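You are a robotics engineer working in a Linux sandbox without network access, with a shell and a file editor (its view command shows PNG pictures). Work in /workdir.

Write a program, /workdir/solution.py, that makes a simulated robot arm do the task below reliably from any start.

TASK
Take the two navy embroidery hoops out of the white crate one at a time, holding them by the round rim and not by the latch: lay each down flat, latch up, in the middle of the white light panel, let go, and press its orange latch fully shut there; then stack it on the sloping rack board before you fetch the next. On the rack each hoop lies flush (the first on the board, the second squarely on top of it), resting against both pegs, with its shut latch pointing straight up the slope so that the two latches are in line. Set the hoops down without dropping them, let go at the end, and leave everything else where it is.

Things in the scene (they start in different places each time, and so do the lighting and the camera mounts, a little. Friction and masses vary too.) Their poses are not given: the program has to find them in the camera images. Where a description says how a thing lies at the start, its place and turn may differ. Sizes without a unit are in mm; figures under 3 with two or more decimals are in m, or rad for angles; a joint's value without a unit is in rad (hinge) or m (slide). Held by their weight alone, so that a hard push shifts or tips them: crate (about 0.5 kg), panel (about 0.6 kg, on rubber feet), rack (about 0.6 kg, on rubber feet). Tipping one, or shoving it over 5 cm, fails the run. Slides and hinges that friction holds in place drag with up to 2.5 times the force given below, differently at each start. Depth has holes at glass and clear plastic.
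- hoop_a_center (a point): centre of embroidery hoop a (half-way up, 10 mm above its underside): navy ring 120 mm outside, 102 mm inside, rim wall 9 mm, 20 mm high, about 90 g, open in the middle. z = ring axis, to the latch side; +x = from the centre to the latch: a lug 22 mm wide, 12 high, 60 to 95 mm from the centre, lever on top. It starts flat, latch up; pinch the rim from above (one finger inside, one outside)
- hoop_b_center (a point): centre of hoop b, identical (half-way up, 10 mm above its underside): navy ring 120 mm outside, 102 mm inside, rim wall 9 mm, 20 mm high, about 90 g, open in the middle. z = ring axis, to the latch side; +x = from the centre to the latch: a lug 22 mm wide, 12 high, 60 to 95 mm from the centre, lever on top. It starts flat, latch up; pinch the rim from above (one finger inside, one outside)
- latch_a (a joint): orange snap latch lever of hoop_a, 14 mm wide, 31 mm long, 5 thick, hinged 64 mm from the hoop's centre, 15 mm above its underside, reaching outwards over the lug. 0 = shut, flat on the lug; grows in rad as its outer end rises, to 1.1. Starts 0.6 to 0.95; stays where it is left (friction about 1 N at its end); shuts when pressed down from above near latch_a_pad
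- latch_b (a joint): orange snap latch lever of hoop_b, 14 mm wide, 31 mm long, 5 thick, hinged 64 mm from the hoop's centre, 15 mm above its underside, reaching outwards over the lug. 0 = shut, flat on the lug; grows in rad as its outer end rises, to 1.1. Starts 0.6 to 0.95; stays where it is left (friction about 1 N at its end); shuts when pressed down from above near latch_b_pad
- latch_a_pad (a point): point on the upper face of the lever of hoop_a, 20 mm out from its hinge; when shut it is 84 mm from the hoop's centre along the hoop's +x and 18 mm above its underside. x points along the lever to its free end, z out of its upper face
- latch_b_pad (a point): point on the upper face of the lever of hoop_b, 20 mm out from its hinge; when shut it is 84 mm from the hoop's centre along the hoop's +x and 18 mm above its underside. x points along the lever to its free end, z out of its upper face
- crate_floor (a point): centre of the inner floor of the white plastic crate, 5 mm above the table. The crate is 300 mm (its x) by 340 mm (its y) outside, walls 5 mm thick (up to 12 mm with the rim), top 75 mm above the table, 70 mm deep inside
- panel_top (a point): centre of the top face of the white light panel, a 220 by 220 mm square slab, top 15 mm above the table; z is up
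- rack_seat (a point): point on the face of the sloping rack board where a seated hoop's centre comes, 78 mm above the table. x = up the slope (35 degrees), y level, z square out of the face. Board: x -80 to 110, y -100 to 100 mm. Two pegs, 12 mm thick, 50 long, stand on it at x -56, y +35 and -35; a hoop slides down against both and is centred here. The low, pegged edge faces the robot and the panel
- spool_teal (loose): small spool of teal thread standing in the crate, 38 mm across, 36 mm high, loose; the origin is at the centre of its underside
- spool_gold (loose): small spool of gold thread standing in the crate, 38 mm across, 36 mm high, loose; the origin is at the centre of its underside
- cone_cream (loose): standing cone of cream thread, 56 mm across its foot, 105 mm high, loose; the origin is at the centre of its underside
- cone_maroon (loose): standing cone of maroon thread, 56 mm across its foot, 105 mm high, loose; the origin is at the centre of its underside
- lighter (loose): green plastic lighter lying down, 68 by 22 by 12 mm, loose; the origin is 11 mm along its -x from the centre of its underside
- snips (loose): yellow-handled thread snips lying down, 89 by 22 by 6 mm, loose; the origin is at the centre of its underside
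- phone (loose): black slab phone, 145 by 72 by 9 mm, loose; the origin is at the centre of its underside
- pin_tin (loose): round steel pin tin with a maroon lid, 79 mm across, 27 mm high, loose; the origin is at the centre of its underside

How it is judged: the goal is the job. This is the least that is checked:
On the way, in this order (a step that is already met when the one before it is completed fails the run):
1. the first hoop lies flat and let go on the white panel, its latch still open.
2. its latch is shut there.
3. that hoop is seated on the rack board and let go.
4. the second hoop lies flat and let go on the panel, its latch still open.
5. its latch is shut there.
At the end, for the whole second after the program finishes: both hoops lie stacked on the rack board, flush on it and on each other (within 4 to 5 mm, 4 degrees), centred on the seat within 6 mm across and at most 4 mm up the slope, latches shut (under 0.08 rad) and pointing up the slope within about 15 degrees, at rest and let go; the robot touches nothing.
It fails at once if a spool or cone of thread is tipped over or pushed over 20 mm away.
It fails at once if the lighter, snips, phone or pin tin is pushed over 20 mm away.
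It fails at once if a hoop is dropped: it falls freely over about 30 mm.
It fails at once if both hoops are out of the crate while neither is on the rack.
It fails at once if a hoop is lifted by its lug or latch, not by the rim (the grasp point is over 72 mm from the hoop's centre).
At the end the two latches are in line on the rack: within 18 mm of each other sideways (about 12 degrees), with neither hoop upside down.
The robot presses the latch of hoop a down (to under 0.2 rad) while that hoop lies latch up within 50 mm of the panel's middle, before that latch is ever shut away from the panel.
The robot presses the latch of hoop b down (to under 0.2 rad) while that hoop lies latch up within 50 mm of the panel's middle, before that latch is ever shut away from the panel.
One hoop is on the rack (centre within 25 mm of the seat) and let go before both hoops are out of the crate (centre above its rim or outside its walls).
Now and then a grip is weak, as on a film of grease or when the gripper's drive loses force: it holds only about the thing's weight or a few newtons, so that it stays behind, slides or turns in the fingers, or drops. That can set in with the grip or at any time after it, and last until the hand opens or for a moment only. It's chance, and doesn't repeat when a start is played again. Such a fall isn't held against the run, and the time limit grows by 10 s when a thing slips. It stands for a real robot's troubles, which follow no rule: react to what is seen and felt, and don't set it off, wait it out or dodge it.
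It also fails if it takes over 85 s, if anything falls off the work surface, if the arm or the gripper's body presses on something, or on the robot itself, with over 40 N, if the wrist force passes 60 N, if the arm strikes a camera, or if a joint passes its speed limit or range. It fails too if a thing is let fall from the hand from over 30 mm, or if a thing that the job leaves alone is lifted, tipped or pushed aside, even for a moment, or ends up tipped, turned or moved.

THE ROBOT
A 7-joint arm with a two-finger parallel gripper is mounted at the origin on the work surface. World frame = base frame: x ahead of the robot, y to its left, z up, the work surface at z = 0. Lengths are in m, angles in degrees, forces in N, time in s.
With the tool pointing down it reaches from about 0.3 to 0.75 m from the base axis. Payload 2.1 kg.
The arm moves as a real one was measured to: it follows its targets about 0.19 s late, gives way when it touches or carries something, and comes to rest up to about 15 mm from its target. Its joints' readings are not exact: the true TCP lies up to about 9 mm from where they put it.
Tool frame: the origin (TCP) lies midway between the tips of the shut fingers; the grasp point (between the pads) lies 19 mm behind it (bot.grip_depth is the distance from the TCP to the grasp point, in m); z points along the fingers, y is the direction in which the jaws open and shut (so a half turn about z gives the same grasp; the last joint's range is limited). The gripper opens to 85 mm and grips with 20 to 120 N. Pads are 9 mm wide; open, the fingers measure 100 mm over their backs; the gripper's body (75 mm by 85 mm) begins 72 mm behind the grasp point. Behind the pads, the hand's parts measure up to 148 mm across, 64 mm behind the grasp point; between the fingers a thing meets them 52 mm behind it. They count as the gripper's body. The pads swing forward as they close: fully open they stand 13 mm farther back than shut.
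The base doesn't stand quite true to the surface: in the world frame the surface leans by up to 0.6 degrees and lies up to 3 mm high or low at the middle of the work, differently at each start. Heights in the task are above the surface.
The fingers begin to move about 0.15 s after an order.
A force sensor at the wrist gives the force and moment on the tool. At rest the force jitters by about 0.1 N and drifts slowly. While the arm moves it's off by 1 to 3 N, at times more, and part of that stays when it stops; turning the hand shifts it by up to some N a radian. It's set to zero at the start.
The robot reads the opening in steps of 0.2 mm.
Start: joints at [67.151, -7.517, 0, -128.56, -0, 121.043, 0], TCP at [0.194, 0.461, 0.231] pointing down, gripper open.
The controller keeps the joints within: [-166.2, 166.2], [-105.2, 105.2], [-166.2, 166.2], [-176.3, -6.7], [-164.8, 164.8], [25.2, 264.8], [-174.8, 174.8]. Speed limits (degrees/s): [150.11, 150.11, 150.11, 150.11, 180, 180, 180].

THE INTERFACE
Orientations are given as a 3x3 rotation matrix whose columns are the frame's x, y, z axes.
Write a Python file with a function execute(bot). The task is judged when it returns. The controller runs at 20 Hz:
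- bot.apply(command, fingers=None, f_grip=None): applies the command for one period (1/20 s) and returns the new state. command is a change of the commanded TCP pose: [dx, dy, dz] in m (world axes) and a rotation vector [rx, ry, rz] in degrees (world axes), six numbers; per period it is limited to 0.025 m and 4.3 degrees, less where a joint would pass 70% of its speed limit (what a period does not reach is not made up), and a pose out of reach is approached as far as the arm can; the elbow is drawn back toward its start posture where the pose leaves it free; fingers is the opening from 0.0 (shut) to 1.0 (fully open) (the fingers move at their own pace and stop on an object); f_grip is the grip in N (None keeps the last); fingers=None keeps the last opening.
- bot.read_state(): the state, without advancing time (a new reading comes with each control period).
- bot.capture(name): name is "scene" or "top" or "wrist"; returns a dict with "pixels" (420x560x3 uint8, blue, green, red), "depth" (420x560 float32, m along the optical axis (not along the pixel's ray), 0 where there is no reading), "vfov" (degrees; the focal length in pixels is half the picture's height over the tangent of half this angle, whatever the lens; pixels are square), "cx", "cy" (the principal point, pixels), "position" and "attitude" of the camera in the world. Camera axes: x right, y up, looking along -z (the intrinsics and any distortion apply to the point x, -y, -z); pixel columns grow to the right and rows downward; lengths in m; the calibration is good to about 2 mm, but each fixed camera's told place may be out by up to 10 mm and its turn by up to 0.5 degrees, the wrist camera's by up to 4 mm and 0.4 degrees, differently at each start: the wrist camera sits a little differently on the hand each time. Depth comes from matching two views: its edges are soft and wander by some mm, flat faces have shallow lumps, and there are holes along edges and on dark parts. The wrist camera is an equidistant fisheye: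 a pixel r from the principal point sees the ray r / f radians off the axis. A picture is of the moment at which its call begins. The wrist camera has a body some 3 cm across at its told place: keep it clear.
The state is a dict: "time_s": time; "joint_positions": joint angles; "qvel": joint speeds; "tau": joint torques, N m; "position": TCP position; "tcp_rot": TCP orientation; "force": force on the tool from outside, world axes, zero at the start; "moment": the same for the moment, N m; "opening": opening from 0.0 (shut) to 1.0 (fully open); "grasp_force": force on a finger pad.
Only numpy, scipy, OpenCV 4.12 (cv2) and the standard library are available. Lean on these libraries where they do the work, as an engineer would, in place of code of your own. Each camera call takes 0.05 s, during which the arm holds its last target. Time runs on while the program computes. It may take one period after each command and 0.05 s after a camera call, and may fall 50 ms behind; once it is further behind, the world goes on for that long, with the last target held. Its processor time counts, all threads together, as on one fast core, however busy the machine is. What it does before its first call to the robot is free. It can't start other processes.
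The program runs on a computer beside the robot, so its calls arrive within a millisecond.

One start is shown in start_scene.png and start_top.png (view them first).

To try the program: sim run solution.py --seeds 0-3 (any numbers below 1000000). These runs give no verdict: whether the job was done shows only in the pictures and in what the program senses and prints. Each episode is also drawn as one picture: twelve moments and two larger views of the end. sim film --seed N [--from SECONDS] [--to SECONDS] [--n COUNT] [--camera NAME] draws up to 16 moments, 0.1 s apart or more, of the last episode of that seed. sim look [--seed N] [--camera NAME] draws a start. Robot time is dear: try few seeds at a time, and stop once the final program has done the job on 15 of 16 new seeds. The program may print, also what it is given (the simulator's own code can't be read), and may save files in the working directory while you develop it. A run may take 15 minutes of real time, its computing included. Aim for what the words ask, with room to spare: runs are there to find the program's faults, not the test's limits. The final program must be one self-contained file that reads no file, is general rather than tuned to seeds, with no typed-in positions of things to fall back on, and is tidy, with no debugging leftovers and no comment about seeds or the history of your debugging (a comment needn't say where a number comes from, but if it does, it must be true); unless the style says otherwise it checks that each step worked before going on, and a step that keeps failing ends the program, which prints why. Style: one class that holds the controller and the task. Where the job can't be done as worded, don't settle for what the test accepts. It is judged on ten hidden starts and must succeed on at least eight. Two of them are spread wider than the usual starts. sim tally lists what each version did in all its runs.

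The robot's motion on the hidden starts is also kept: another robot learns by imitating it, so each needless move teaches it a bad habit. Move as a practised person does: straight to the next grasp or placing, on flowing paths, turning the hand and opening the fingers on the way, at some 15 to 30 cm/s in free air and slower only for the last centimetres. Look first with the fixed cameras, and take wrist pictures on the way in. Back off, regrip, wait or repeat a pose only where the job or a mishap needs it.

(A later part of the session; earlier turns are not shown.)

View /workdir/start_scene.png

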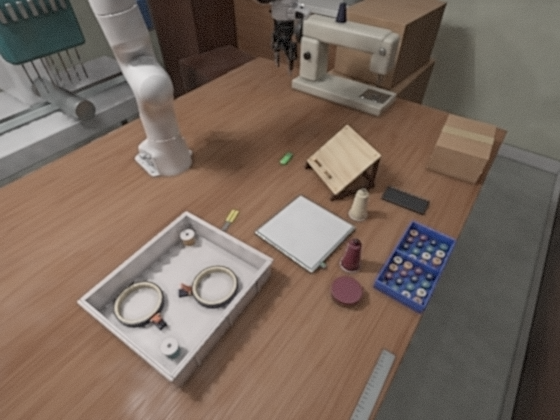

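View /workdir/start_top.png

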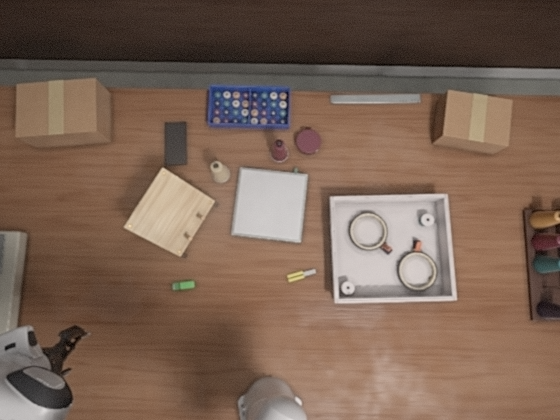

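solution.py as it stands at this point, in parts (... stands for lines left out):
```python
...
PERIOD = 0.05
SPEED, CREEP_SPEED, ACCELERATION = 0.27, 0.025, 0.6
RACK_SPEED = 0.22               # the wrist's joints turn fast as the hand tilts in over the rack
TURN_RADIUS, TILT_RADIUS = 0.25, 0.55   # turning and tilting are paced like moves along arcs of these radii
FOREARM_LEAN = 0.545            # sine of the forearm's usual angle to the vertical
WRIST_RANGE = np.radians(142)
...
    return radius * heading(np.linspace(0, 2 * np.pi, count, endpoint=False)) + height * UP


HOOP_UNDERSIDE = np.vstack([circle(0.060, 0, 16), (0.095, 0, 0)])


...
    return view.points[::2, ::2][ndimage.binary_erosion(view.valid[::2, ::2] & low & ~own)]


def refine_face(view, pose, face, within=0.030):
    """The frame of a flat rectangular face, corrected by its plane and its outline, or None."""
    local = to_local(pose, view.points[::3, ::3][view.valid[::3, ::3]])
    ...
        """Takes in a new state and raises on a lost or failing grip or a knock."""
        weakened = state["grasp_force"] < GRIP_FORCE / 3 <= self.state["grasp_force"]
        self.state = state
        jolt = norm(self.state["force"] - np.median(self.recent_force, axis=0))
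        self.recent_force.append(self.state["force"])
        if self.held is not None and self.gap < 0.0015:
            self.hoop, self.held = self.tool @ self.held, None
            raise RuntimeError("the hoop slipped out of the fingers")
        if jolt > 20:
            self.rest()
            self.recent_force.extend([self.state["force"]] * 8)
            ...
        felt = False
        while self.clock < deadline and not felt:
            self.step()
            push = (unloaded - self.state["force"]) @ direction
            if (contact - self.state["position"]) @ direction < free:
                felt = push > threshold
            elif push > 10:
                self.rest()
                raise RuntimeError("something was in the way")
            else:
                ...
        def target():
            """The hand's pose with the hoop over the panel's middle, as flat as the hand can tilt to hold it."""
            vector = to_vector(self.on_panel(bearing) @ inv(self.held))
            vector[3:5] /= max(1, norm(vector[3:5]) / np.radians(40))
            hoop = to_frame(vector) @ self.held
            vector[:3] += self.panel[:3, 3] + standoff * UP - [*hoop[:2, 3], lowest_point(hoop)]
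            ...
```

```bash
cd /workdir; python3 - <<'E'
s=open('solution.py').read()
def rep(a,b,n=1):
    global s
    assert s.count(a)==1,a
    s=s.replace(a,b)
rep('''        jolt = norm(self.state["force"] - np.median(self.recent_force, axis=0))
        self.recent_force.append(self.state["force"])
''','''        earlier, jolt = norm([self.recent_force[-1], state["force"]] - np.median(self.recent_force, axis=0), axis=1)
        self.recent_force.append(state["force"])
''')
rep("        if jolt > 20:","        if jolt > 35 or min(earlier, jolt) > 16:")
rep('''            elif push > 10:
''','''            elif push > 10 or (path_at(self.goal, self.strokes, self.clock - DELAY)[:3] - position) @ direction > 0.014:
''')
rep('''            push = (unloaded - self.state["force"]) @ direction
            if (contact - self.state["position"]) @ direction < free:''','''            push, position = (unloaded - self.state["force"]) @ direction, self.state["position"]
            if (contact - position) @ direction < free:''')
rep("np.radians(40))","np.radians(22))")
rep("face, within=0.030","face, within=0.045")
rep("within 18 mm of","within 24 mm of");rep("(13, 13)","(17, 17)")
rep("(0.095, 0, 0)])","(0.095, 0.011, 0), (0.095, -0.011, 0)])")
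rep("TILT_RADIUS = 0.25, 0.55","TILT_RADIUS = 0.22, 0.55")
open('solution.py','w').write(s)
E
cat solution.py; awk 'length>120{print FILENAME": "FNR": "length}' solution.py
```

```bash
cd /workdir; sed -n 395,720p solution.py
```

```text
"""Take two embroidery hoops out of a crate, shut their latches on the light panel and stack them on the rack.

The overhead camera gives the layout; wrist pictures taken on the way correct each grasp and placing.
Frames are 4x4 matrices. A hoop's frame lies at the centre of its underside, x to the latch, z up its axis.
Lengths are in m, angles in rad, forces in N.
"""
from collections import deque
from contextlib import suppress
from itertools import product
from types import SimpleNamespace

import cv2
import numpy as np
from numpy.linalg import inv, norm
from scipy import ndimage
from scipy.optimize import least_squares
from scipy.spatial import cKDTree
from scipy.spatial.transform import Rotation

UP = np.array([0.0, 0.0, 1.0])

# The things.
HOOP_HEIGHT = 0.020
RIM_RADIUS = 0.0555             # middle of the rim wall
SEAM_RADIUS = 0.0557            # where the cream lining meets the navy ring
HINGE = np.array([0.064, 0.0, 0.015])
LEVER_FACE = 0.003              # from the hinge up to the lever's upper face
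PANEL_SIDE, PANEL_HEIGHT = 0.220, 0.015
RACK_SLOPE, SEAT_HEIGHT = np.radians(35), 0.078
PEG_TIPS = np.array([(-0.056, 0.035, 0.050), (-0.056, -0.035, 0.050)])
PANEL_FACE = SimpleNamespace(middle=[0, 0, 0], half=[PANEL_SIDE / 2, PANEL_SIDE / 2, 0])
BOARD_FACE = SimpleNamespace(middle=[0.015, 0, 0], half=[0.095, 0.100, 0])
LEVER_SHUT = 0.04               # a lever that looks steeper than this is pressed again

# The hand.
STROKE = 0.085                  # full opening
PINCH_OPENING = 0.028
GRIP_FORCE = 60
TIP_HEIGHT = 0.0045             # of the fingertips above a held hoop's underside
TIP_HALF_WIDTH = 0.007          # of the shut fingertips, along the jaws' direction
HAND_OUTLINE = np.array([(0, 0, 0), (-0.082, 0, -0.155)] + [
    (i * x, j * y, z) for i in (1, -1) for j in (1, -1) for x, y, z in [
        (0.004, 0.021, 0), (0.007, 0.026, -0.030), (0.012, 0.035, -0.055), (0.015, 0.055, -0.070),
        (0.015, 0.070, -0.085), (0.040, 0.045, -0.091)]])

# The motion.
PERIOD = 0.05
SPEED, CREEP_SPEED, ACCELERATION = 0.27, 0.025, 0.6
RACK_SPEED = 0.22               # the wrist's joints turn fast as the hand tilts in over the rack
TURN_RADIUS, TILT_RADIUS = 0.22, 0.55   # turning and tilting are paced like moves along arcs of these radii
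FOREARM_LEAN = 0.545            # sine of the forearm's usual angle to the vertical
WRIST_RANGE = np.radians(142)
ATTEMPTS = 7

# The arm: its links (a, d, alpha) and a spring, damper and friction model fitted to its recorded motion.
LINKS = [(0, 0.333, 0), (0, 0, -90), (0, 0.316, 90), (0.0825, 0, 90), (-0.0825, 0.384, -90), (0, 0, 90), (0.088, 0, 90)]
FLANGE, TOOL_LENGTH = 0.107, 0.298
JOINT_STIFFNESS, FLANGE_STIFFNESS = np.array([45, 31, 55, 19, 23, 14, 4.5]), np.repeat([212, 7.0], 3)
JOINT_DAMPING, FLANGE_DAMPING = np.array([6.3, 6.6, 5.1, 4.1, 2.3, 1.3, 0.54]), np.repeat([15.5, 0.85], 3)
JOINT_FRICTION = np.array([0.45, 0.81, 0.45, 0.62, 0.55, 0.32, 0.18])
JOINT_INERTIA = np.array([0.08, 0.30, 0, 0.03, 0, 0, 0])
JOINT_SAG, HAND_SAG = np.array([0.08, -0.13, -0.06, -0.31, 0.07, -0.10, -0.02]), 1.1
ELBOW_MASS, WRIST_MASS, HAND_MASS = 2.7, 2.7, 0.64
JOINT_SPEED_LIMIT = np.radians([150, 150, 150, 150, 180, 180, 180])
DELAY = 0.075

# Path following: feedback gains, and how readily friction is pushed through to take out an error.
GAIN_P, GAIN_I, ERROR_LOOKAHEAD = 0.45, 1.3, 0.1
CATCH_UP_RATE, SLIDING_SPEED = 6.0, 0.025

# The overhead map of the bench.
MAP_ORIGIN, MAP_CELL, MAP_SHAPE = np.array([0.0, -0.9]), 0.003, (330, 600)


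# ---------------------------------------------------------------- geometry

def unit(v):
    return v / np.maximum(norm(v, axis=-1, keepdims=True), 1e-12)


def wrap(angle):
    return (angle + np.pi) % (2 * np.pi) - np.pi


def azimuth(v):
    return np.arctan2(v[..., 1], v[..., 0])


def heading(angle):
    return np.stack([np.cos(angle), np.sin(angle), np.zeros_like(angle)], axis=-1)


def angle_between(a, b):
    return np.arctan2(norm(np.cross(a, b)), a @ b)


def frame(origin, x, z):
    """The frame at origin with axis z, and its x axis as near to x as can be."""
    z = unit(np.asarray(z, float))
    y = unit(np.cross(z, x))
    result = np.eye(4)
    result[:3] = np.column_stack([np.cross(y, z), y, z, origin])
    return result


def shift(x, y, z):
    return frame([x, y, z], [1, 0, 0], UP)


def to_world(pose, points):
    return points @ pose[:3, :3].T + pose[:3, 3]


def to_local(pose, points):
    return (points - pose[:3, 3]) @ pose[:3, :3]


def circle(radius, height, count):
    return radius * heading(np.linspace(0, 2 * np.pi, count, endpoint=False)) + height * UP


HOOP_UNDERSIDE = np.vstack([circle(0.060, 0, 16), (0.095, 0.011, 0), (0.095, -0.011, 0)])


def fit_plane(points, tolerances, guess=None):
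    """Coefficients of z = a x + b y + c through most of the points, and which points lie on that plane."""
    rows = np.column_stack([points[:, :2], np.ones(len(points))]).astype(float)
    plane = np.linalg.lstsq(rows, points[:, 2])[0] if guess is None else guess
    for tolerance in tolerances:
        on = abs(rows @ plane - points[:, 2]) < tolerance
        plane = np.linalg.lstsq(rows[on], points[on, 2])[0]
    return plane, on


def plane_normal(plane):
    return unit(np.array([-plane[0], -plane[1], 1.0]))


def densest(values, width):
    """The middle of the densest cluster of values."""
    values = np.sort(values)
    counts = np.searchsorted(values, values + width) - np.searchsorted(values, values - width)
    return values[abs(values - values[counts.argmax()]) < width].mean()


# ---------------------------------------------------------------- pictures

def focal_length(shot):
    return shot["depth"].shape[0] / 2 / np.tan(np.radians(shot["vfov"]) / 2)


def pixel_rays(shot, fisheye):
    """Each pixel's ray in the camera's frame, scaled to unit depth."""
    row, column = np.indices(shot["depth"].shape)
    x, y = (column - shot["cx"]) / focal_length(shot), (row - shot["cy"]) / focal_length(shot)
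    off_axis = np.maximum(np.hypot(x, y), 1e-9)
    stretch = np.tan(off_axis) / off_axis if fisheye else 1.0
    return np.dstack([x * stretch, -y * stretch, -np.ones_like(x)]).astype(np.float32)


def camera_pose(shot):
    pose = np.eye(4)
    pose[:3, :3], pose[:3, 3] = shot["attitude"], shot["position"]
    return pose


def make_view(shot, rays, camera, fisheye):
    """A picture as Lab colour, world rays and world points."""
    rays = cv2.transform(rays, camera[:3, :3])
    lab = cv2.cvtColor(shot["pixels"], cv2.COLOR_BGR2LAB).astype(np.float32) - np.float32([0, 128, 128])
    return SimpleNamespace(lab=cv2.GaussianBlur(lab, (0, 0), 0.7), rays=rays, valid=shot["depth"] > 0,
                           points=rays * shot["depth"][..., None] + camera[:3, 3].astype(np.float32),
                           camera=camera, fisheye=fisheye, focal=focal_length(shot), cx=shot["cx"], cy=shot["cy"])


def sample(view, image, points):
    """The image's values where a 2-d array of world points appears; zero outside the picture."""
    x, y, z = np.moveaxis(to_local(view.camera, points), -1, 0)
    across = np.maximum(np.hypot(x, y), 1e-9)
    scale = view.focal * (np.arctan2(across, -z) / across if view.fisheye else -1 / z)
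    return cv2.remap(image, np.float32(view.cx + scale * x), np.float32(view.cy - scale * y), cv2.INTER_LINEAR)


def wrist_camera_error(points):
    """How far off the wrist camera sees the fully open hand, from its points in the tool frame."""
    x, y, z = points.T
    pads = (z > -0.045) & (z < -0.020) & (abs(x) < 0.020) & (abs(y) > 0.030) & (abs(y) < 0.065)
    dx = densest(x[pads], 0.001) + 0.0045
    dy = (np.percentile(y[pads & (y > 0)], 10) + np.percentile(y[pads & (y < 0)], 90)) / 2
    # The knuckles' inner faces form a V whose width tells the height.
    flare, level, half_width = 0.82, -0.092, 0.0444
    knuckles = (abs(z - level) < 0.008) & (abs(x - dx + 0.006) < 0.007) & (abs(y) > 0.030) & (abs(y) < 0.058)
    seen = np.mean([densest((abs(y) - flare * (z - level))[knuckles & (side * y > 0)], 0.001) for side in (1, -1)])
    return np.array([dx, dy, (half_width - seen) / flare])


# ---------------------------------------------------------------- the overhead view

def table_plane(view):
    points = view.points[::4, ::4][view.valid[::4, ::4]]
    points = points[(points[:, 0] > 0.2) & (norm(points[:, :2], axis=1) < 0.9) & (abs(points[:, 2]) < 0.04)]
    return fit_plane(points, (0.012, 0.006, 0.004, 0.003), np.array([0, 0, np.median(points[:, 2])]))[0]


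def heights(view, table):
    """Each pixel's height above the table, with small holes filled."""
    height = np.float32(view.points[..., 2] - view.points[..., :2] @ table[:2] - table[2]) * view.valid
    return np.where(view.valid, height, cv2.medianBlur(height, 5))


def blobs(view, mask, thickness):
    """The world points of each large patch of the mask that is at least so many pixels thick."""
    mask = cv2.morphologyEx(np.uint8(mask), cv2.MORPH_OPEN, np.ones((thickness, thickness), np.uint8))
    count, labels, stats, _ = cv2.connectedComponentsWithStats(mask)
    return [view.points[(labels == i) & view.valid] for i in range(1, count) if stats[i, cv2.CC_STAT_AREA] > 800]


def find_panel(view, table, height):
    white = norm(view.lab[..., 1:], axis=-1) < 10
    for points in blobs(view, white & (abs(cv2.medianBlur(height, 5) - PANEL_HEIGHT) < 0.006), 7):
        centre, sides, turn = cv2.minAreaRect(points[:, :2].copy())
        if np.allclose(sides, PANEL_SIDE, atol=0.025):
            top = [*centre, table @ [*centre, 1] + PANEL_HEIGHT]
            return frame(top, heading(np.radians(turn)), plane_normal(table))
    raise RuntimeError("the light panel is not to be seen")


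def find_rack(view, table, height):
    """The frame of the rack's seat."""
    weight = cv2.GaussianBlur(np.float32(view.valid), (0, 0), 2.5)[..., None] + 1e-6
    smooth = cv2.GaussianBlur(view.points * view.valid[..., None], (0, 0), 2.5) / weight
    normals = unit(np.cross(np.gradient(smooth, axis=0), np.gradient(smooth, axis=1)))
    raised = (height > 0.028) & (height < 0.16)
    sloping = abs(np.arccos(np.minimum(abs(normals[..., 2]), 1)) - RACK_SLOPE) < np.radians(13)
    for points in blobs(view, raised & sloping, 9):
        plane, on = fit_plane(points, (0.010, 0.006, 0.005))
        if abs(angle_between(plane_normal(plane), UP) - RACK_SLOPE) > np.radians(6) or on.mean() < 0.7:
            continue
        board = frame(points[on].mean(axis=0), UP, plane_normal(plane))
        local = to_local(board, view.points[raised & view.valid])
        low, high = np.percentile(local[np.all(abs(local) < [0.060, 0.130, 0.005], axis=1), 1], (3, 97))
        above_table = board[2, 3] - table @ [*board[:2, 3], 1]
        return board @ shift((SEAT_HEIGHT - above_table) / np.sin(RACK_SLOPE), (low + high) / 2, 0)
    raise RuntimeError("the rack is not to be seen")


def find_flat_hoops(view, table, height):
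    """Rough frames of the hoops that lie flat, the clearest first."""
    smooth = cv2.GaussianBlur(height, (0, 0), 0.8)
    ridges = np.minimum(cv2.morphologyEx(smooth, cv2.MORPH_TOPHAT, np.ones((9, 9), np.uint8)), 0.014)
    cells = np.moveaxis(np.indices(MAP_SHAPE), 0, -1) * MAP_CELL + MAP_ORIGIN
    grid = np.dstack([cells, cells @ table[:2] + table[2] + HOOP_HEIGHT + 0.005])
    margin = 25
    radius = np.hypot(*(np.indices((2 * margin + 1,) * 2) - margin)) * MAP_CELL
    ring = np.float32(np.exp(-((radius - RIM_RADIUS) / 0.005) ** 2))
    ridges = sample(view, ridges, grid)
    tall = cv2.matchTemplate(ridges, ring / ring.sum(), cv2.TM_CCORR) > 0.004
    match = cv2.matchTemplate(ridges, ring, cv2.TM_CCOEFF_NORMED) * tall
    hoops = []
    while match.max() > 0.45 and len(hoops) < 2:
        column, row = cv2.minMaxLoc(match)[3]
        cv2.circle(match, (column, row), 15, 0, -1)
        centre = grid[row + margin, column + margin]
        offset = view.points - np.float32(centre)
        distance = np.hypot(offset[..., 0], offset[..., 1])
        inside = view.valid & (distance < 0.035)
        floor = np.median(view.points[inside, 2]) if inside.any() else np.inf
        around = view.valid & (abs(distance - 0.077) < 0.015) & (abs(view.points[..., 2] - floor - 0.028) < 0.020)
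        if not around.any():
            continue
        bearings, redness = heading(azimuth(offset[around])), np.maximum(view.lab[around, 1] - 5, 0)
        alike = bearings @ bearings.T > np.cos(0.2)
        latch = (alike[(alike @ redness).argmax()] * redness) @ bearings + 1e-6
        hoops.append(frame([*centre[:2], floor], latch, plane_normal(table)))
    return hoops


def find_obstacles(view, height, hoops):
    """World points on everything that stands on the bench, except the arm and the hoops."""
    arm = ndimage.maximum_filter(height > 0.19, 13)
    points = view.points[view.valid & ~arm & (cv2.medianBlur(height, 3) > 0.024)]
    reach = norm(points[:, :2], axis=1)
    keep = (reach > 0.24) & (reach < 0.95)
    for hoop in hoops:
        x, y, z = to_local(hoop, points).T
        keep &= (z > 0.045) | ((np.hypot(x, y) > 0.067) & (np.hypot(x - 0.080, y) > 0.024))
    return points[keep]


# ---------------------------------------------------------------- the wrist view

def seam_pixels(view):
    """Points, rays and cream-ward directions of the pixels where cream borders on something dark."""
    light = np.ascontiguousarray(view.lab[..., 0])
    gx, gy = cv2.Sobel(light, cv2.CV_16S, 1, 0), cv2.Sobel(light, cv2.CV_16S, 0, 1)
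    edges = (cv2.Canny(gx, gy, 50, 80, L2gradient=True) > 0) & view.valid
    pixels = np.argwhere(edges[4:-4, 4:-4]) + 4
    here = tuple(pixels.T)
    uphill = unit(np.column_stack([gy[here], gx[here]]).astype(float))
    bright, dark = (tuple(np.rint(pixels + steps * uphill).astype(int).T) for steps in (3, -2))
    x, y, z = to_local(view.tool, view.points[here]).T
    on_hand = (abs(x) < 0.030) & (abs(y) < 0.080) & (z < -0.028)
    keep = ((view.lab[bright][:, 2] > 5) & (view.lab[bright][:, 1] < 0.45 * view.lab[bright][:, 2])
            & (light[dark] < 0.7 * light[bright]) & ~on_hand)
    rays = unit(view.rays[here][keep])
    return view.points[here][keep], rays, unit(unit(view.rays[bright][keep]) - rays)


def ring_consensus(points, inward, eye):
    """The circle of the seam's size that most points agree with (RANSAC), as a frame, or None."""
    a, b, c = points[np.random.default_rng(0).integers(len(points), size=(3, 5000))].astype(float)
    u, v = b - a, c - a
    normal = np.cross(u, v)
    area = np.sum(normal ** 2, axis=1, keepdims=True) + 1e-18
    spoke = np.cross(np.sum(u * u, axis=1)[:, None] * v - np.sum(v * v, axis=1)[:, None] * u, normal) / (2 * area)
    plausible = np.flatnonzero((abs(norm(spoke, axis=1) - SEAM_RADIUS) < 0.004) & (area[:, 0] > 0.0012 ** 2))[:150]
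    if not len(plausible):
        return None
    centres, normals = (a + spoke)[plausible], unit(normal[plausible])
    stride = len(points) // 400 + 1
    offset = centres[:, None] - points[::stride]
< truncated lines 322-845 >
... shot = self.bot.capture("wrist")
        self.feel(self.bot.read_state())
        tool = camera_pose(shot) @ inv(self.told_mount)
        view = make_view(shot, self.wrist_rays, tool @ self.mount, True)
        view.tool = tool
        return view

    def see_hoop(self, view, within=0.050):
        """Updates the lying hoop's pose from a wrist view. Returns whether it was there."""
        found = find_hoop(view, self.hoop, within, self.other)
        if found is None:
            return False
        if not self.registered:
            # The overhead camera's error is much the same all over the bench.
            offset = found[0][:3, 3] - self.hoop[:3, 3]
            self.obstacles, self.registered = self.obstacles + offset, True
            self.other, self.panel, self.seat = (shift(*offset) @ pose for pose in (self.other, self.panel, self.seat))
        self.hoop, self.lever = found
        return True

    def see_held_hoop(self, view):
        """Updates the hoop's pose in the hand from a wrist view. Returns whether it was there."""
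        found = find_hoop(view, view.tool @ self.held, 0.080, self.other)
        if found is None or abs(norm(to_local(found[0], view.tool[:3, 3])[:2]) - RIM_RADIUS) > 0.020:
            return False
        self.held = inv(view.tool) @ found[0]
        return True

    def see_panel(self, view):
        panel = refine_face(view, self.panel, PANEL_FACE)
        self.panel = self.panel if panel is None else panel
        return panel is not None

    def see_rack(self, view):
        seat = refine_face(view, self.seat, BOARD_FACE)
        self.seat = self.seat if seat is None else seat
        return seat is not None

    # ------------------------------------------------------------ planning

    def rack_grip(self):
        """The grip opposite the latch. It leans if the wrist would otherwise be straight (singular) at the rack."""
        skew = wrap(azimuth(self.seat[:3, 0]) - azimuth(self.seat[:3, 3]))
        return rim_grip(np.pi, -1, np.clip(np.sin(RACK_SLOPE) * (np.radians(28) - skew), 0, np.radians(14)))

    def on_panel(self, bearing):
        return frame(self.panel[:3, 3], heading(bearing), self.panel[:3, 2])

    def stack_place(self):
        return self.seat @ shift(0, 0, self.level * HOOP_HEIGHT)

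    def lies_on_panel(self):
        x, y, z = to_local(self.panel, self.hoop[:3, 3])
        return np.hypot(x, y) < 0.025 and abs(z) < 0.005 and angle_between(self.hoop[:3, 2], UP) < 0.1

    def lies_on_stack(self):
        error = inv(self.stack_place()) @ self.hoop
        return (np.all(abs(error[:3, 3]) < [0.003, 0.004, 0.003]) and angle_between(error[:3, 2], UP) < np.radians(3)
                and self.lever is not None and abs(azimuth(error[:3, 0])) < np.radians(5))

    def fixtures(self, other):
        return np.vstack([self.obstacles, to_world(self.seat, PEG_TIPS), hoop_outline(other, self.level > 0)])

    def obstacles_around(self, hoop, other):
        """A search tree of what stands higher than the hoop's underside."""
        points = self.fixtures(other)
        return cKDTree(np.vstack([points[to_local(hoop, points)[:, 2] > 0.012], self.clutter]), balanced_tree=False)

    def needs_laying(self):
        """Whether the hoop must be laid on the panel, to shut its latch or to be gripped afresh for the rack."""
        if self.held is not None:
            return not self.shut or norm(twist_between(self.held, inv(self.rack_grip()))[3:]) > np.radians(15)
        if self.lever is None or not (self.shut or self.lies_on_panel()):
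            return True
        regrip = to_vector(self.hoop @ self.rack_grip())[None]
        return awkwardness(regrip, self.obstacles_around(self.hoop, self.other), lowest_point(self.hoop))[0] > 30

    def plan_to_panel(self, hoop, other):
        """The cost, grip and latch bearing on the panel that leave the hand room and need the least turning."""
        if self.held is None:
            leans = np.radians([0, -20, 20] if angle_between(hoop[:3, 2], UP) > np.radians(15) else [0])
            grips = [rim_grip(*choice) for choice in product(np.radians(np.arange(60, 301, 15)), (1, -1), leans)]
            picks = np.array([to_vector(hoop @ grip) for grip in grips])
            pick_costs = (awkwardness(picks, self.obstacles_around(hoop, other), lowest_point(hoop))
                          + 0.3 * abs(picks[:, 5] - self.goal[5]))
        else:
            grips, picks, pick_costs = [inv(self.held)], self.goal[None], np.zeros(1)

        bearings = np.radians(np.arange(0, 360, 15))
        spin = Rotation.from_rotvec(np.outer(bearings, UP))
        obstacles = self.obstacles_around(self.panel, other)

        def at_panel(grip):
            """The hand's yaw and awkwardness for each bearing of the latch."""
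            vector = to_vector(grip)
            positions, tilts = self.panel[:3, 3] + spin.apply(vector[:3]), spin.apply(vector[3:] * [1, 1, 0])
            yaws = azimuth(positions) + wrap(vector[5] + bearings - azimuth(positions))
            return yaws, awkwardness(np.column_stack([positions, tilts[:, :2], yaws]), obstacles, -np.inf)

        (_, press_costs), (regrip_yaws, regrip_costs) = at_panel(lever_press(0.0)), at_panel(self.rack_grip())
        later_costs = press_costs + regrip_costs + 0.6 * (regrip_yaws - to_vector(self.seat @ self.rack_grip())[5]) ** 2
        plans = []
        for i in np.flatnonzero(pick_costs < pick_costs.min() + 8):
            yaws, lay_costs = at_panel(grips[i])
            turning = 0.4 * (yaws - picks[i, 5]) ** 2 + 2 * abs(yaws - regrip_yaws)
            costs = pick_costs[i] + lay_costs + later_costs + turning
            plans.append((costs.min(), grips[i], bearings[costs.argmin()]))
        return min(plans, key=lambda plan: plan[0])

    # ------------------------------------------------------------ the steps of the job

    def reach(self, pose_in_hoop, standoff, opening):
        """Brings the hand to a standoff above a pose on the lying hoop, steering by wrist pictures on the way in."""
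        def target():
            return self.hoop @ shift(0, 0, standoff) @ pose_in_hoop()

        aim = target()
        approach = np.clip(0.15 * norm(aim[:3, 3] - self.goal[:3]), 0.020, 0.070)
        cross, down = self.travel(aim, -approach * self.hoop[:3, 2], -0.001 * self.tool[:3, 2])
        self.run_until(cross.start + 0.25)
        self.opening = opening
        seen = False
        for time in (cross.end - 0.65, down.end - 0.4):
            self.run_until(time)
            seen |= self.see_hoop(self.look())
            aim = self.steer(aim, target(), "the hoop lies otherwise than expected")
        if not seen:
            raise RuntimeError("the hoop is not where it was")
        return down

    def pick(self, grip):
        standoff = 0.014
        down = self.reach(lambda: grip, standoff, PINCH_OPENING)
        self.check_latch()
        self.add_stroke(move_by(-standoff * self.hoop[:3, 2]), down.end - 0.2, at_least=0.45)
        deadline = self.end + 0.7
        while norm(self.state["position"] - self.goal[:3]) > 0.004:
            if self.clock > deadline:
                raise RuntimeError("the fingers could not get down around the rim")
            self.step()
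        self.grip(grip)

    def check_latch(self):
        if self.shut and self.lever is not None and self.lever > LEVER_SHUT:
            self.shut = False
            raise RuntimeError("the latch is still open")

    def carry(self, target, approach, see_place, speed=SPEED):
        """Brings the held hoop to the hand pose target(), steering by wrist pictures of hoop and place on the way in.

        Returns whether the place was seen.
        """
        aim = target()
        lift = max(0.030 - norm((self.tool @ self.held - self.hoop)[:3, 3]), 0.001)
        cross, down = self.travel(aim, approach, -lift * self.tool[:3, 2], speed)
        seen = False
        for time in (cross.end - 0.8, min(cross.end - 0.15, down.end - 0.45)):
            self.run_until(time)
            view = self.look()
            if not self.see_held_hoop(view):
                raise RuntimeError("the hoop is not to be seen in the hand")
            self.step()
            seen |= see_place(view)
            aim = self.steer(aim, target(), "the hoop has turned in the fingers")
        return seen

    def lay_on_panel(self, bearing):
        standoff = 0.008

        def target():
            """The hand's pose with the hoop over the panel's middle, as flat as the hand can tilt to hold it."""
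            vector = to_vector(self.on_panel(bearing) @ inv(self.held))
            vector[3:5] /= max(1, norm(vector[3:5]) / np.radians(22))
            hoop = to_frame(vector) @ self.held
            vector[:3] += self.panel[:3, 3] + standoff * UP - [*hoop[:2, 3], lowest_point(hoop)]
            return to_frame(vector)

        self.carry(target, -0.025 * UP, self.see_panel)
        if not self.touch(-UP, self.goal[:3] - standoff * UP, 3.5, beyond=0.015):
            raise RuntimeError("the hoop did not touch the panel")
        self.release()

    def press_latch(self):
        """Follows the lever's arc down with the shut fingertips, so that the hoop stays put, and presses it home."""
        def start_angle():
            return np.clip(0.95 if self.lever is None else self.lever, 0.3, 1.0) + 0.1

        down = self.reach(lambda: lever_press(start_angle()), 0.004, 0.0)
        if not self.lies_on_panel() or self.lever is None:
            raise RuntimeError("the hoop does not lie latch up in the middle of the panel")
        start = down.end - 0.15
        for angle in (0.55 * start_angle(), 0.15):
            chord = (self.hoop @ lever_press(angle))[:3, 3] - self.goal[:3]
            start = self.add_stroke(move_by(chord), start, speed=0.05).end - 0.15
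        home = (self.hoop @ lever_press(0.0))[:3, 3]
        felt = self.touch(-self.hoop[:3, 2], home, 8.0, free=0.040, beyond=0.015)
        if not felt or abs((self.state["position"] - home) @ self.hoop[:3, 2]) > 0.005:
            raise RuntimeError("the latch did not go home")
        self.shut = True

    def seat_on_rack(self):
        """Lands the hoop a little up the slope, slides it against the pegs, lets go and checks it while backing off."""
        uphill, standoff = 0.006, 0.009

        def target():
            return self.stack_place() @ shift(uphill, 0, standoff) @ inv(self.held)

        approach = self.seat[:3, :3] @ [-0.008, 0, self.level * HOOP_HEIGHT - 0.060]
        if not self.carry(target, approach, self.see_rack, RACK_SPEED):
            raise RuntimeError("the rack is not to be seen from the hand")
        slope, _, normal = self.seat[:3, :3].T
        self.touch(-normal, self.goal[:3] - standoff * normal, 3.0)
        self.touch(-slope, (self.stack_place() @ inv(self.held))[:3, 3], 3.0, free=0.003)
        self.release()
        self.run_until(self.add_stroke(move_by(0.070 * normal)).start + 0.25)
        view = self.look()
        self.see_rack(view)
        self.step()
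        if not (self.see_hoop(view) and self.lies_on_stack()):
            raise RuntimeError("the hoop is not seated squarely")
        self.check_latch()
        self.step()

    # ------------------------------------------------------------ mishaps

    def watch_hoop_settle(self):
        """Looks for the loose hoop from where the hand is until it lies still. Returns whether it was found."""
        for attempt in range(10):
            before, view = self.hoop, self.look()
            if not self.see_hoop(view, 0.35):
                if attempt:
                    return False
            elif attempt and extent(twist_between(before, self.hoop)) < 0.008:
                self.clutter = find_clutter(view, self.hoop)
                return True
        return False

    def go_to(self, pose):
        self.travel(pose, -0.001 * UP, -0.001 * self.tool[:3, 2])
        self.run_until(self.end)

    def search(self):
        """Finds the loose hoop: from where the hand is, then from high above it, then by the overhead camera."""
        if self.watch_hoop_settle():
            return
        ahead = unit(self.hoop[:3, 3] * [1, 1, 0])
        distance = np.clip(norm(self.hoop[:2, 3]) + 0.08, 0.40, 0.68)
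        self.go_to(frame(distance * ahead + 0.22 * UP, ahead, -UP))
        if self.watch_hoop_settle():
            return
        self.go_to(self.home)
        for hoop in find_flat_hoops(*self.look_from("top")):
            if norm(hoop[:2, 3] - self.other[:2, 3]) > 0.050:
                self.hoop, self.lever = hoop, None
                return
        raise RuntimeError("the hoop is nowhere to be seen")

    def recover(self):
        """Stops and finds out where the hoop is."""
        self.brake()
        if self.held is not None:
            self.see_held_hoop(self.look())
            return
        if self.gap > 0.0015:
            self.release()
        x, y, z = to_local(self.hoop, self.state["position"])
        if np.hypot(x, y) < 0.100 and -0.010 < z < 0.035:
            self.run_until(self.add_stroke(move_by(-0.040 * self.tool[:3, 2])).end - 0.1)
        self.opening = PINCH_OPENING
        self.search()

    # ------------------------------------------------------------ the job

    def stack_hoop(self):
        """Takes the present hoop from wherever it is to its place on the rack."""
        if self.shut and self.held is None and self.lies_on_stack():
            return
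        if self.needs_laying():
            _, grip, bearing = self.plan_to_panel(self.hoop, self.other)
            if self.held is None:
                self.pick(grip)
            self.lay_on_panel(bearing)
        if not self.shut:
            self.press_latch()
        if self.held is None:
            self.pick(self.rack_grip())
        self.seat_on_rack()

    def run(self):
        while self.level < 2:
            for attempt in range(ATTEMPTS):
                try:
                    if attempt:
                        self.recover()
                    self.stack_hoop()
                    break
                except RuntimeError as mishap:
                    print(f"{self.state['time_s']:.1f} s, hoop {self.level + 1}: {mishap}")
            else:
                self.brake()
                raise RuntimeError(f"hoop {self.level + 1} went wrong {ATTEMPTS} times")
            self.hoop, self.other, self.level = self.other, self.hoop, self.level + 1
            self.shut, self.lever, self.clutter = False, None, np.empty((0, 3))
        self.run_until(self.end + DELAY)


def execute(bot):
    cv2.setNumThreads(1)
    cv2.cvtColor(np.zeros((1, 1, 3), np.uint8), cv2.COLOR_BGR2LAB)      # builds OpenCV's colour tables beforehand
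    try:
        HoopStacker(bot).run()
        print("Both hoops are stacked on the rack.")
    except RuntimeError as reason:
        print(f"Stopped: {reason}.")
solution.py: 366: 124
solution.py: 495: 121
solution.py: 511: 121
solution.py: 713: 122
```

```text
        ring, seen = refine_ring(ring, points[keep], rays[keep], inward[keep], eye)
        hoop = frame(to_world(ring, -HOOP_HEIGHT * UP), expected[:3, 0], ring[:3, 2])
        distance = norm(hoop[:3, 3] - expected[:3, 3])
        if seen > 0.3 and distance < within and norm(hoop[:3, 3] - other[:3, 3]) > 0.014 and is_open_inside(view, ring):
            nearest, within = hoop, distance
        if within < 0.030:
            break
        local = to_local(ring, points)
        keep &= np.hypot(norm(local[:, :2], axis=1) - SEAM_RADIUS, local[:, 2]) > 0.005
    if nearest is None:
        return None
    bearing, lever = find_latch(view, nearest) or (0.0, None)
    return nearest @ frame(np.zeros(3), heading(bearing), UP), lever


def find_clutter(view, hoop):
    """World points on low things in and around a fallen hoop that a fingertip could land on."""
    x, y, z = np.moveaxis(to_local(hoop, view.points[::2, ::2]), -1, 0)
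    radius = np.hypot(x, y)
    low = (z > 0.004) & (z < 0.030) & (radius < 0.110)
    own = (abs(radius - RIM_RADIUS) < 0.009) | (np.hypot(x - 0.080, y) < 0.026)
    return view.points[::2, ::2][ndimage.binary_erosion(view.valid[::2, ::2] & low & ~own)]


def refine_face(view, pose, face, within=0.045):
    """The frame of a flat rectangular face, corrected by its plane and its outline, or None."""
    local = to_local(pose, view.points[::3, ::3][view.valid[::3, ::3]])
    local = local[np.all(abs(local - face.middle) < np.add(face.half, [-0.010, -0.010, 0.025]), axis=1)]
    if len(local) < 300:
        return None
    plane, _ = fit_plane(local, (0.005, 0.003, 0.002), np.array([0, 0, densest(local[:, 2], 0.003)]))
    if norm(plane[:2]) > 0.1:
        return None
    pose = pose @ frame(plane[2] * UP, [1, 0, 0], plane_normal(plane))

    # Scan outwards across each edge, in steps of 0.5 mm: depth tells roughly where the face ends, colour exactly.
    level = (view.points @ np.float32(pose[:3, 2]) - np.float32(pose[:3, 2] @ pose[:3, 3])) * view.valid
    steps = np.arange(-within - 0.008, within + 0.008, 0.0005)
    along = np.linspace(-0.085, 0.085, 35)
    rows, offsets = [], []
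    for outward in heading(np.arange(4) * np.pi / 2):
        edge = face.middle + outward * face.half + along[:, None] * np.cross(UP, outward)
        scan = to_world(pose, edge[:, None] + steps[:, None] * outward)
        colours = sample(view, view.lab, scan) * np.float32([0.4, 1, 1])
        changes = ndimage.gaussian_filter1d(colours, 2.5, axis=1, order=1)
        for (x, y, _), rise, colour, change in zip(edge, sample(view, level, scan), colours, changes):
            i = np.argmax(rise < -0.004)
            if not 16 <= i < len(steps) - 16 or rise[i - 16:i + 16].max() > 0.004 or rise[i + 14] > -0.005:
                continue
            contrast = colour[i + 8:i + 16].mean(axis=0) - colour[i - 16:i - 8].mean(axis=0)
            peak = (change[i - 9:i + 10] @ contrast).argmax()
            if norm(contrast) > 4 and 0 < peak < 18:
                rows.append([*outward[:2], x * outward[1] - y * outward[0]])
                offsets.append(steps[i - 9 + peak])
    if len(rows) < 16 or np.abs(rows)[:, :2].sum(axis=0).min() < 6:
        return None
    rows, offsets = np.array(rows), np.array(offsets)
    x, y, turn = least_squares(lambda p: rows @ p - offsets, np.zeros(3), loss="soft_l1", f_scale=0.0007).x
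    return pose @ frame([x, y, 0], heading(turn), UP)


# ---------------------------------------------------------------- grasps and paths

def to_vector(pose):
    """A tool pose as x, y, z, tilt about x and y, and yaw. The yaw is wound so that the last joint stays in range."""
    axis = np.cross(-UP, pose[:3, 2])
    tilt = unit(axis) * angle_between(-UP, pose[:3, 2])
    yaw, bearing = azimuth(Rotation.from_rotvec(-tilt).apply(pose[:3, 0])), azimuth(pose[:3, 3])
    return np.array([*pose[:3, 3], *tilt[:2], bearing + wrap(yaw - bearing)])


def rotations(vectors):
    """The tool's orientation for each pose vector."""
    tilt, yaw = vectors[..., 3:] * [1, 1, 0], vectors[..., 3:] * [0, 0, 1]
    return Rotation.from_rotvec(tilt) * Rotation.from_rotvec(yaw) * Rotation.from_rotvec([np.pi, 0, 0])


def to_frame(vector):
    return displaced(np.eye(4), np.concatenate([vector[:3], rotations(vector).as_rotvec()]))


def placed(vectors, points):
    """Tool-frame points in the world, for each pose vector."""
    return points @ rotations(vectors).as_matrix().transpose(0, 2, 1) + vectors[:, None, :3]


def extent(delta):
    return max(norm(delta[:3]), TURN_RADIUS * norm(delta[3:]))


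def make_stroke(delta, start, speed=SPEED, at_least=0.3):
    """A straight, eased change of the pose vector. Strokes that overlap in time add up to a flowing path."""
    length = max(extent(delta), TILT_RADIUS * norm(delta[3:5]))
    ramp = max(min(np.sqrt(length / ACCELERATION), speed / ACCELERATION), at_least / 2)
    return SimpleNamespace(delta=delta, start=start, ramp=ramp, end=start + ramp + max(length / speed, ramp))


def progress(stroke, time):
    def covered(t):
        easing = np.clip(t, 0, stroke.ramp)
        return (easing - stroke.ramp / np.pi * np.sin(np.pi * easing / stroke.ramp)) / 2 + np.maximum(t - stroke.ramp, 0)

    cruise = stroke.end - stroke.start - stroke.ramp
    return (covered(time - stroke.start) - covered(time - stroke.start - cruise)) / cruise


def path_at(goal, strokes, time):
    to_go = (np.multiply.outer(1 - progress(stroke, time), stroke.delta) for stroke in strokes)
    return goal - sum(to_go, np.zeros(np.shape(time) + (6,)))


def move_by(offset):
    return np.array([*offset, 0, 0, 0])


def rim_grip(bearing, side, lean=0.0):
    """The tool's frame in the hoop's, pinching the rim at a bearing from the latch, the hoop on one side of the jaws."""
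    outward = heading(bearing)
    across = side * np.cross(outward, UP)
    fingers = -UP * np.cos(lean) - across * np.sin(lean)
    pinch_height = 0.012
    return frame(RIM_RADIUS * outward + pinch_height * UP + (pinch_height - TIP_HEIGHT) * fingers, across, fingers)


def lever_press(angle):
    """The tool's frame in the hoop's when the shut fingertips' outer edge lies on the lever, near its end."""
    along, off = np.array([np.cos(angle), 0, np.sin(angle)]), np.array([-np.sin(angle), 0, np.cos(angle)])
    return frame(HINGE + 0.025 * along + LEVER_FACE * off - [TIP_HALF_WIDTH, 0, 0], [0, -1, 0], -UP)


def hoop_outline(hoop, shut):
    """Points along the top of a hoop and its latch."""
    latch = [(0.080, 0, 0.020 if shut else 0.042), (0.095, 0, 0.020 if shut else 0.034)]
    return to_world(hoop, np.vstack([circle(RIM_RADIUS, HOOP_HEIGHT, 36), latch]))


def map_cells(points):
    cells = np.clip(((points[..., :2] - MAP_ORIGIN) / MAP_CELL).astype(int), 0, np.subtract(MAP_SHAPE, 1))
    return cells[..., 0], cells[..., 1]


def height_map(points, floor):
    """The height of the highest point within 24 mm of each cell."""
    cells = np.full(MAP_SHAPE, floor, np.float32)
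    np.maximum.at(cells, map_cells(points), np.float32(points[:, 2]))
    return cv2.dilate(cells, cv2.getStructuringElement(cv2.MORPH_ELLIPSE, (17, 17)))


def last_joint(vectors):
    """Roughly the last joint's angle in each pose. The forearm's roll, needed to tilt sideways, takes its share."""
    tilt_bearing, tilt = azimuth(vectors[:, 3:5]) + np.pi / 2 - azimuth(vectors), norm(vectors[:, 3:5], axis=1)
    roll = np.arctan2(np.sin(tilt) * np.sin(tilt_bearing), FOREARM_LEAN - np.sin(tilt) * np.cos(tilt_bearing))
    return azimuth(vectors) - vectors[:, 5] - 0.9 * roll


def awkwardness(vectors, obstacles, floor):
    """The cost of hand poses for being near obstacles, under the floor, far out, tilted or beyond the wrist's range."""
    hand = placed(vectors, HAND_OUTLINE)
    room = obstacles.query(hand, distance_upper_bound=0.035)[0].min(axis=1)
    reach, tilt = norm(vectors[:, :2], axis=1), norm(vectors[:, 3:5], axis=1)
    return ((np.maximum(0.035 - room, 0) / 0.008) ** 3 + 100 * (hand[..., 2].min(axis=1) < floor)
            + (np.maximum(abs(reach - 0.53) - 0.18, 0) / 0.02) ** 2 + (tilt / 0.35) ** 3
            + 1000 * (abs(last_joint(vectors)) > WRIST_RANGE))


def lowest_point(hoop):
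    return to_world(hoop, HOOP_UNDERSIDE)[:, 2].min()


# ---------------------------------------------------------------- the arm's response

def twist_between(a, b):
    """The shift and rotation vector from one frame to another, in world axes."""
    return np.concatenate([b[:3, 3] - a[:3, 3], Rotation.from_matrix(b[:3, :3] @ a[:3, :3].T).as_rotvec()])


def displaced(pose, twist):
    result = pose.copy()
    result[:3, :3] = Rotation.from_rotvec(twist[3:]).as_matrix() @ pose[:3, :3]
    result[:3, 3] += twist[:3]
    return result


def arm_model(joints):
    """The tool's Jacobian and the arm's stiffness, damping and inertia matrices."""
    link, axes, origins = np.eye(4), [], []
    for (a, d, alpha), angle in zip(LINKS, joints):
        ca, sa, c, s = np.cos(np.radians(alpha)), np.sin(np.radians(alpha)), np.cos(angle), np.sin(angle)
        link = link @ [[c, -s, 0, a], [s * ca, c * ca, -sa, -sa * d], [s * sa, c * sa, ca, ca * d], [0, 0, 0, 1]]
        axes.append(link[:3, 2])
        origins.append(link[:3, 3])

    def jacobian(point, joints_before=7):
        return np.vstack([np.cross(axes, point - origins).T, np.transpose(axes)]) * (np.arange(7) < joints_before)

    tool, flange, hand = (jacobian(origins[6] + out * axes[6]) for out in (TOOL_LENGTH, FLANGE, TOOL_LENGTH / 2))
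    lumps = [(ELBOW_MASS, jacobian(origins[3], 3)), (WRIST_MASS, jacobian(origins[5], 5)), (HAND_MASS, hand)]
    return (tool, np.diag(JOINT_STIFFNESS) + flange.T * FLANGE_STIFFNESS @ flange,
            np.diag(JOINT_DAMPING) + flange.T * FLANGE_DAMPING @ flange,
            np.diag(JOINT_INERTIA) + sum(mass * lump[:3].T @ lump[:3] for mass, lump in lumps))


# ---------------------------------------------------------------- the robot and its task

class HoopStacker:
    """Drives the arm and does the job. A step that goes wrong raises RuntimeError with the reason."""

    def __init__(self, bot):
        self.bot = bot
        self.state = bot.read_state()
        self.command = self.tool                    # the arm's present target
        self.goal = to_vector(self.tool)            # where the planned strokes end
        self.home = self.tool
        self.strokes = []
        self.clock = 0.0                            # time along the strokes
        self.trim = np.zeros(6)                     # makes up for what the arm's model misses
        self.recent_force = deque([self.state["force"]], 8)
        self.opening = STROKE

        self.hoop = None                            # frame of the hoop being handled, when last seen lying
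        self.other = None                           # frame of the other hoop
        self.held = None                            # the hoop's frame in the tool's while it is gripped
        self.lever = None                           # its lever's angle, when last seen
        self.shut = False                           # whether it has been pressed shut
        self.clutter = np.empty((0, 3))             # low things around it, if it has fallen
        self.level = 0                              # hoops on the rack so far
        self.registered = False                     # whether the layout has been lined up with the hand's view
        self.panel, self.seat, self.obstacles = None, None, None
        self.survey()

    # ------------------------------------------------------------ moving

    @property
    def tool(self):
        return frame(self.state["position"], self.state["tcp_rot"][:, 0], self.state["tcp_rot"][:, 2])

    @property
    def gap(self):
        return self.state["opening"] * STROKE

    @property
    def end(self):
        return max([self.clock] + [stroke.end for stroke in self.strokes])

    def step(self, periods=1):
        """Sends the next target along the strokes, led so far that the springy arm keeps to the path.

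        A target that will be held for several periods is taken from the middle of that time.
        """
        time = self.clock + PERIOD * (periods + 1) / 2
        times = np.add.outer([self.clock - DELAY, time], [-PERIOD, 0, PERIOD]).ravel()
        last_due, due, next_due, before, aim, after = map(to_frame, path_at(self.goal, self.strokes, times))
        self.clock += periods * PERIOD
        self.strokes = [stroke for stroke in self.strokes if stroke.end > self.clock - DELAY - PERIOD]

        error = twist_between(self.tool, due)
        self.trim = np.clip(self.trim + GAIN_I * PERIOD * error, *np.outer([-1, 1], [0.06] * 3 + [0.25] * 3))
        jacobian, stiffness, damping, inertia = arm_model(np.radians(self.state["joint_positions"]))
        inverse = jacobian.T @ inv(jacobian @ jacobian.T + 1e-4 * np.eye(6))
        qvel = np.radians(self.state["qvel"])
        error += ERROR_LOOKAHEAD * (twist_between(last_due, next_due) / (2 * PERIOD) - jacobian @ qvel)
        speeds = qvel + inverse @ (twist_between(before, after) / (2 * PERIOD) - jacobian @ qvel)
        accelerations = inverse @ (twist_between(aim, after) - twist_between(before, aim)) / PERIOD ** 2
        torques = (inertia @ accelerations + damping @ speeds + JOINT_SAG + HAND_SAG * jacobian[2]
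                   + JOINT_FRICTION * np.tanh((speeds + CATCH_UP_RATE * inverse @ error) / SLIDING_SPEED))
        lead = jacobian @ np.linalg.solve(stiffness, torques)

        change = twist_between(self.command, displaced(aim, lead + self.trim + GAIN_P * error))
        excess = max(1, norm(change[:3]) / 0.024, norm(change[3:]) / np.radians(4.2),
                     np.max(abs(inverse @ change) / (0.62 * PERIOD * JOINT_SPEED_LIMIT)))
        change /= excess
        self.clock -= PERIOD * max(0, 1 - 1.5 / excess)     # the path waits for an arm that is at its speed limits
        self.command = displaced(self.command, change)
        self.feel(self.bot.apply([*change[:3], *np.degrees(change[3:])], self.opening / STROKE, GRIP_FORCE))

    def feel(self, state):
        """Takes in a new state and raises on a lost or failing grip or a knock."""
        weakened = state["grasp_force"] < GRIP_FORCE / 3 <= self.state["grasp_force"]
        self.state = state
        earlier, jolt = norm([self.recent_force[-1], state["force"]] - np.median(self.recent_force, axis=0), axis=1)
        self.recent_force.append(state["force"])
        if self.held is not None and self.gap < 0.0015:
            self.hoop, self.held = self.tool @ self.held, None
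            raise RuntimeError("the hoop slipped out of the fingers")
        if jolt > 35 or min(earlier, jolt) > 16:
            self.rest()
            self.recent_force.extend([self.state["force"]] * 8)
            raise RuntimeError("the hand ran into something")
        if self.held is not None and weakened:
            raise RuntimeError("the grip went weak")

    def run_until(self, time):
        while self.clock < time - PERIOD / 2:
            self.step()

    def add_stroke(self, delta, start=None, **pace):
        self.strokes.append(make_stroke(delta, self.clock if start is None else max(start, self.clock), **pace))
        self.goal = self.goal + delta
        return self.strokes[-1]

    def steer(self, old, new, complaint):
        """Bends the planned path from one target pose to another, if they are close. Returns the new one."""
        delta = to_vector(new) - to_vector(old)
        delta[5] = wrap(delta[5])
        if extent(delta) > 0.065:
            raise RuntimeError(complaint)
        self.add_stroke(delta, at_least=0.4)
        return new

    def rest(self):
        """Drops the planned strokes and stays where the hand is."""
        self.strokes, self.goal = [], to_vector(self.tool)

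    def brake(self):
        """Drops the planned strokes and eases to a stop."""
        here, velocity = (path_at(self.goal, self.strokes, self.clock + t) for t in (0, PERIOD))
        velocity = (velocity - here) / PERIOD
        ramp = 0.25
        self.strokes = [SimpleNamespace(delta=velocity * ramp, start=self.clock - ramp, ramp=ramp, end=self.clock + ramp)]
        self.goal = here + velocity * ramp / 2
        deadline = self.end + DELAY
        while self.clock < deadline:
            with suppress(RuntimeError):
                self.step()

    def travel(self, target, approach, lift, speed=SPEED):
```

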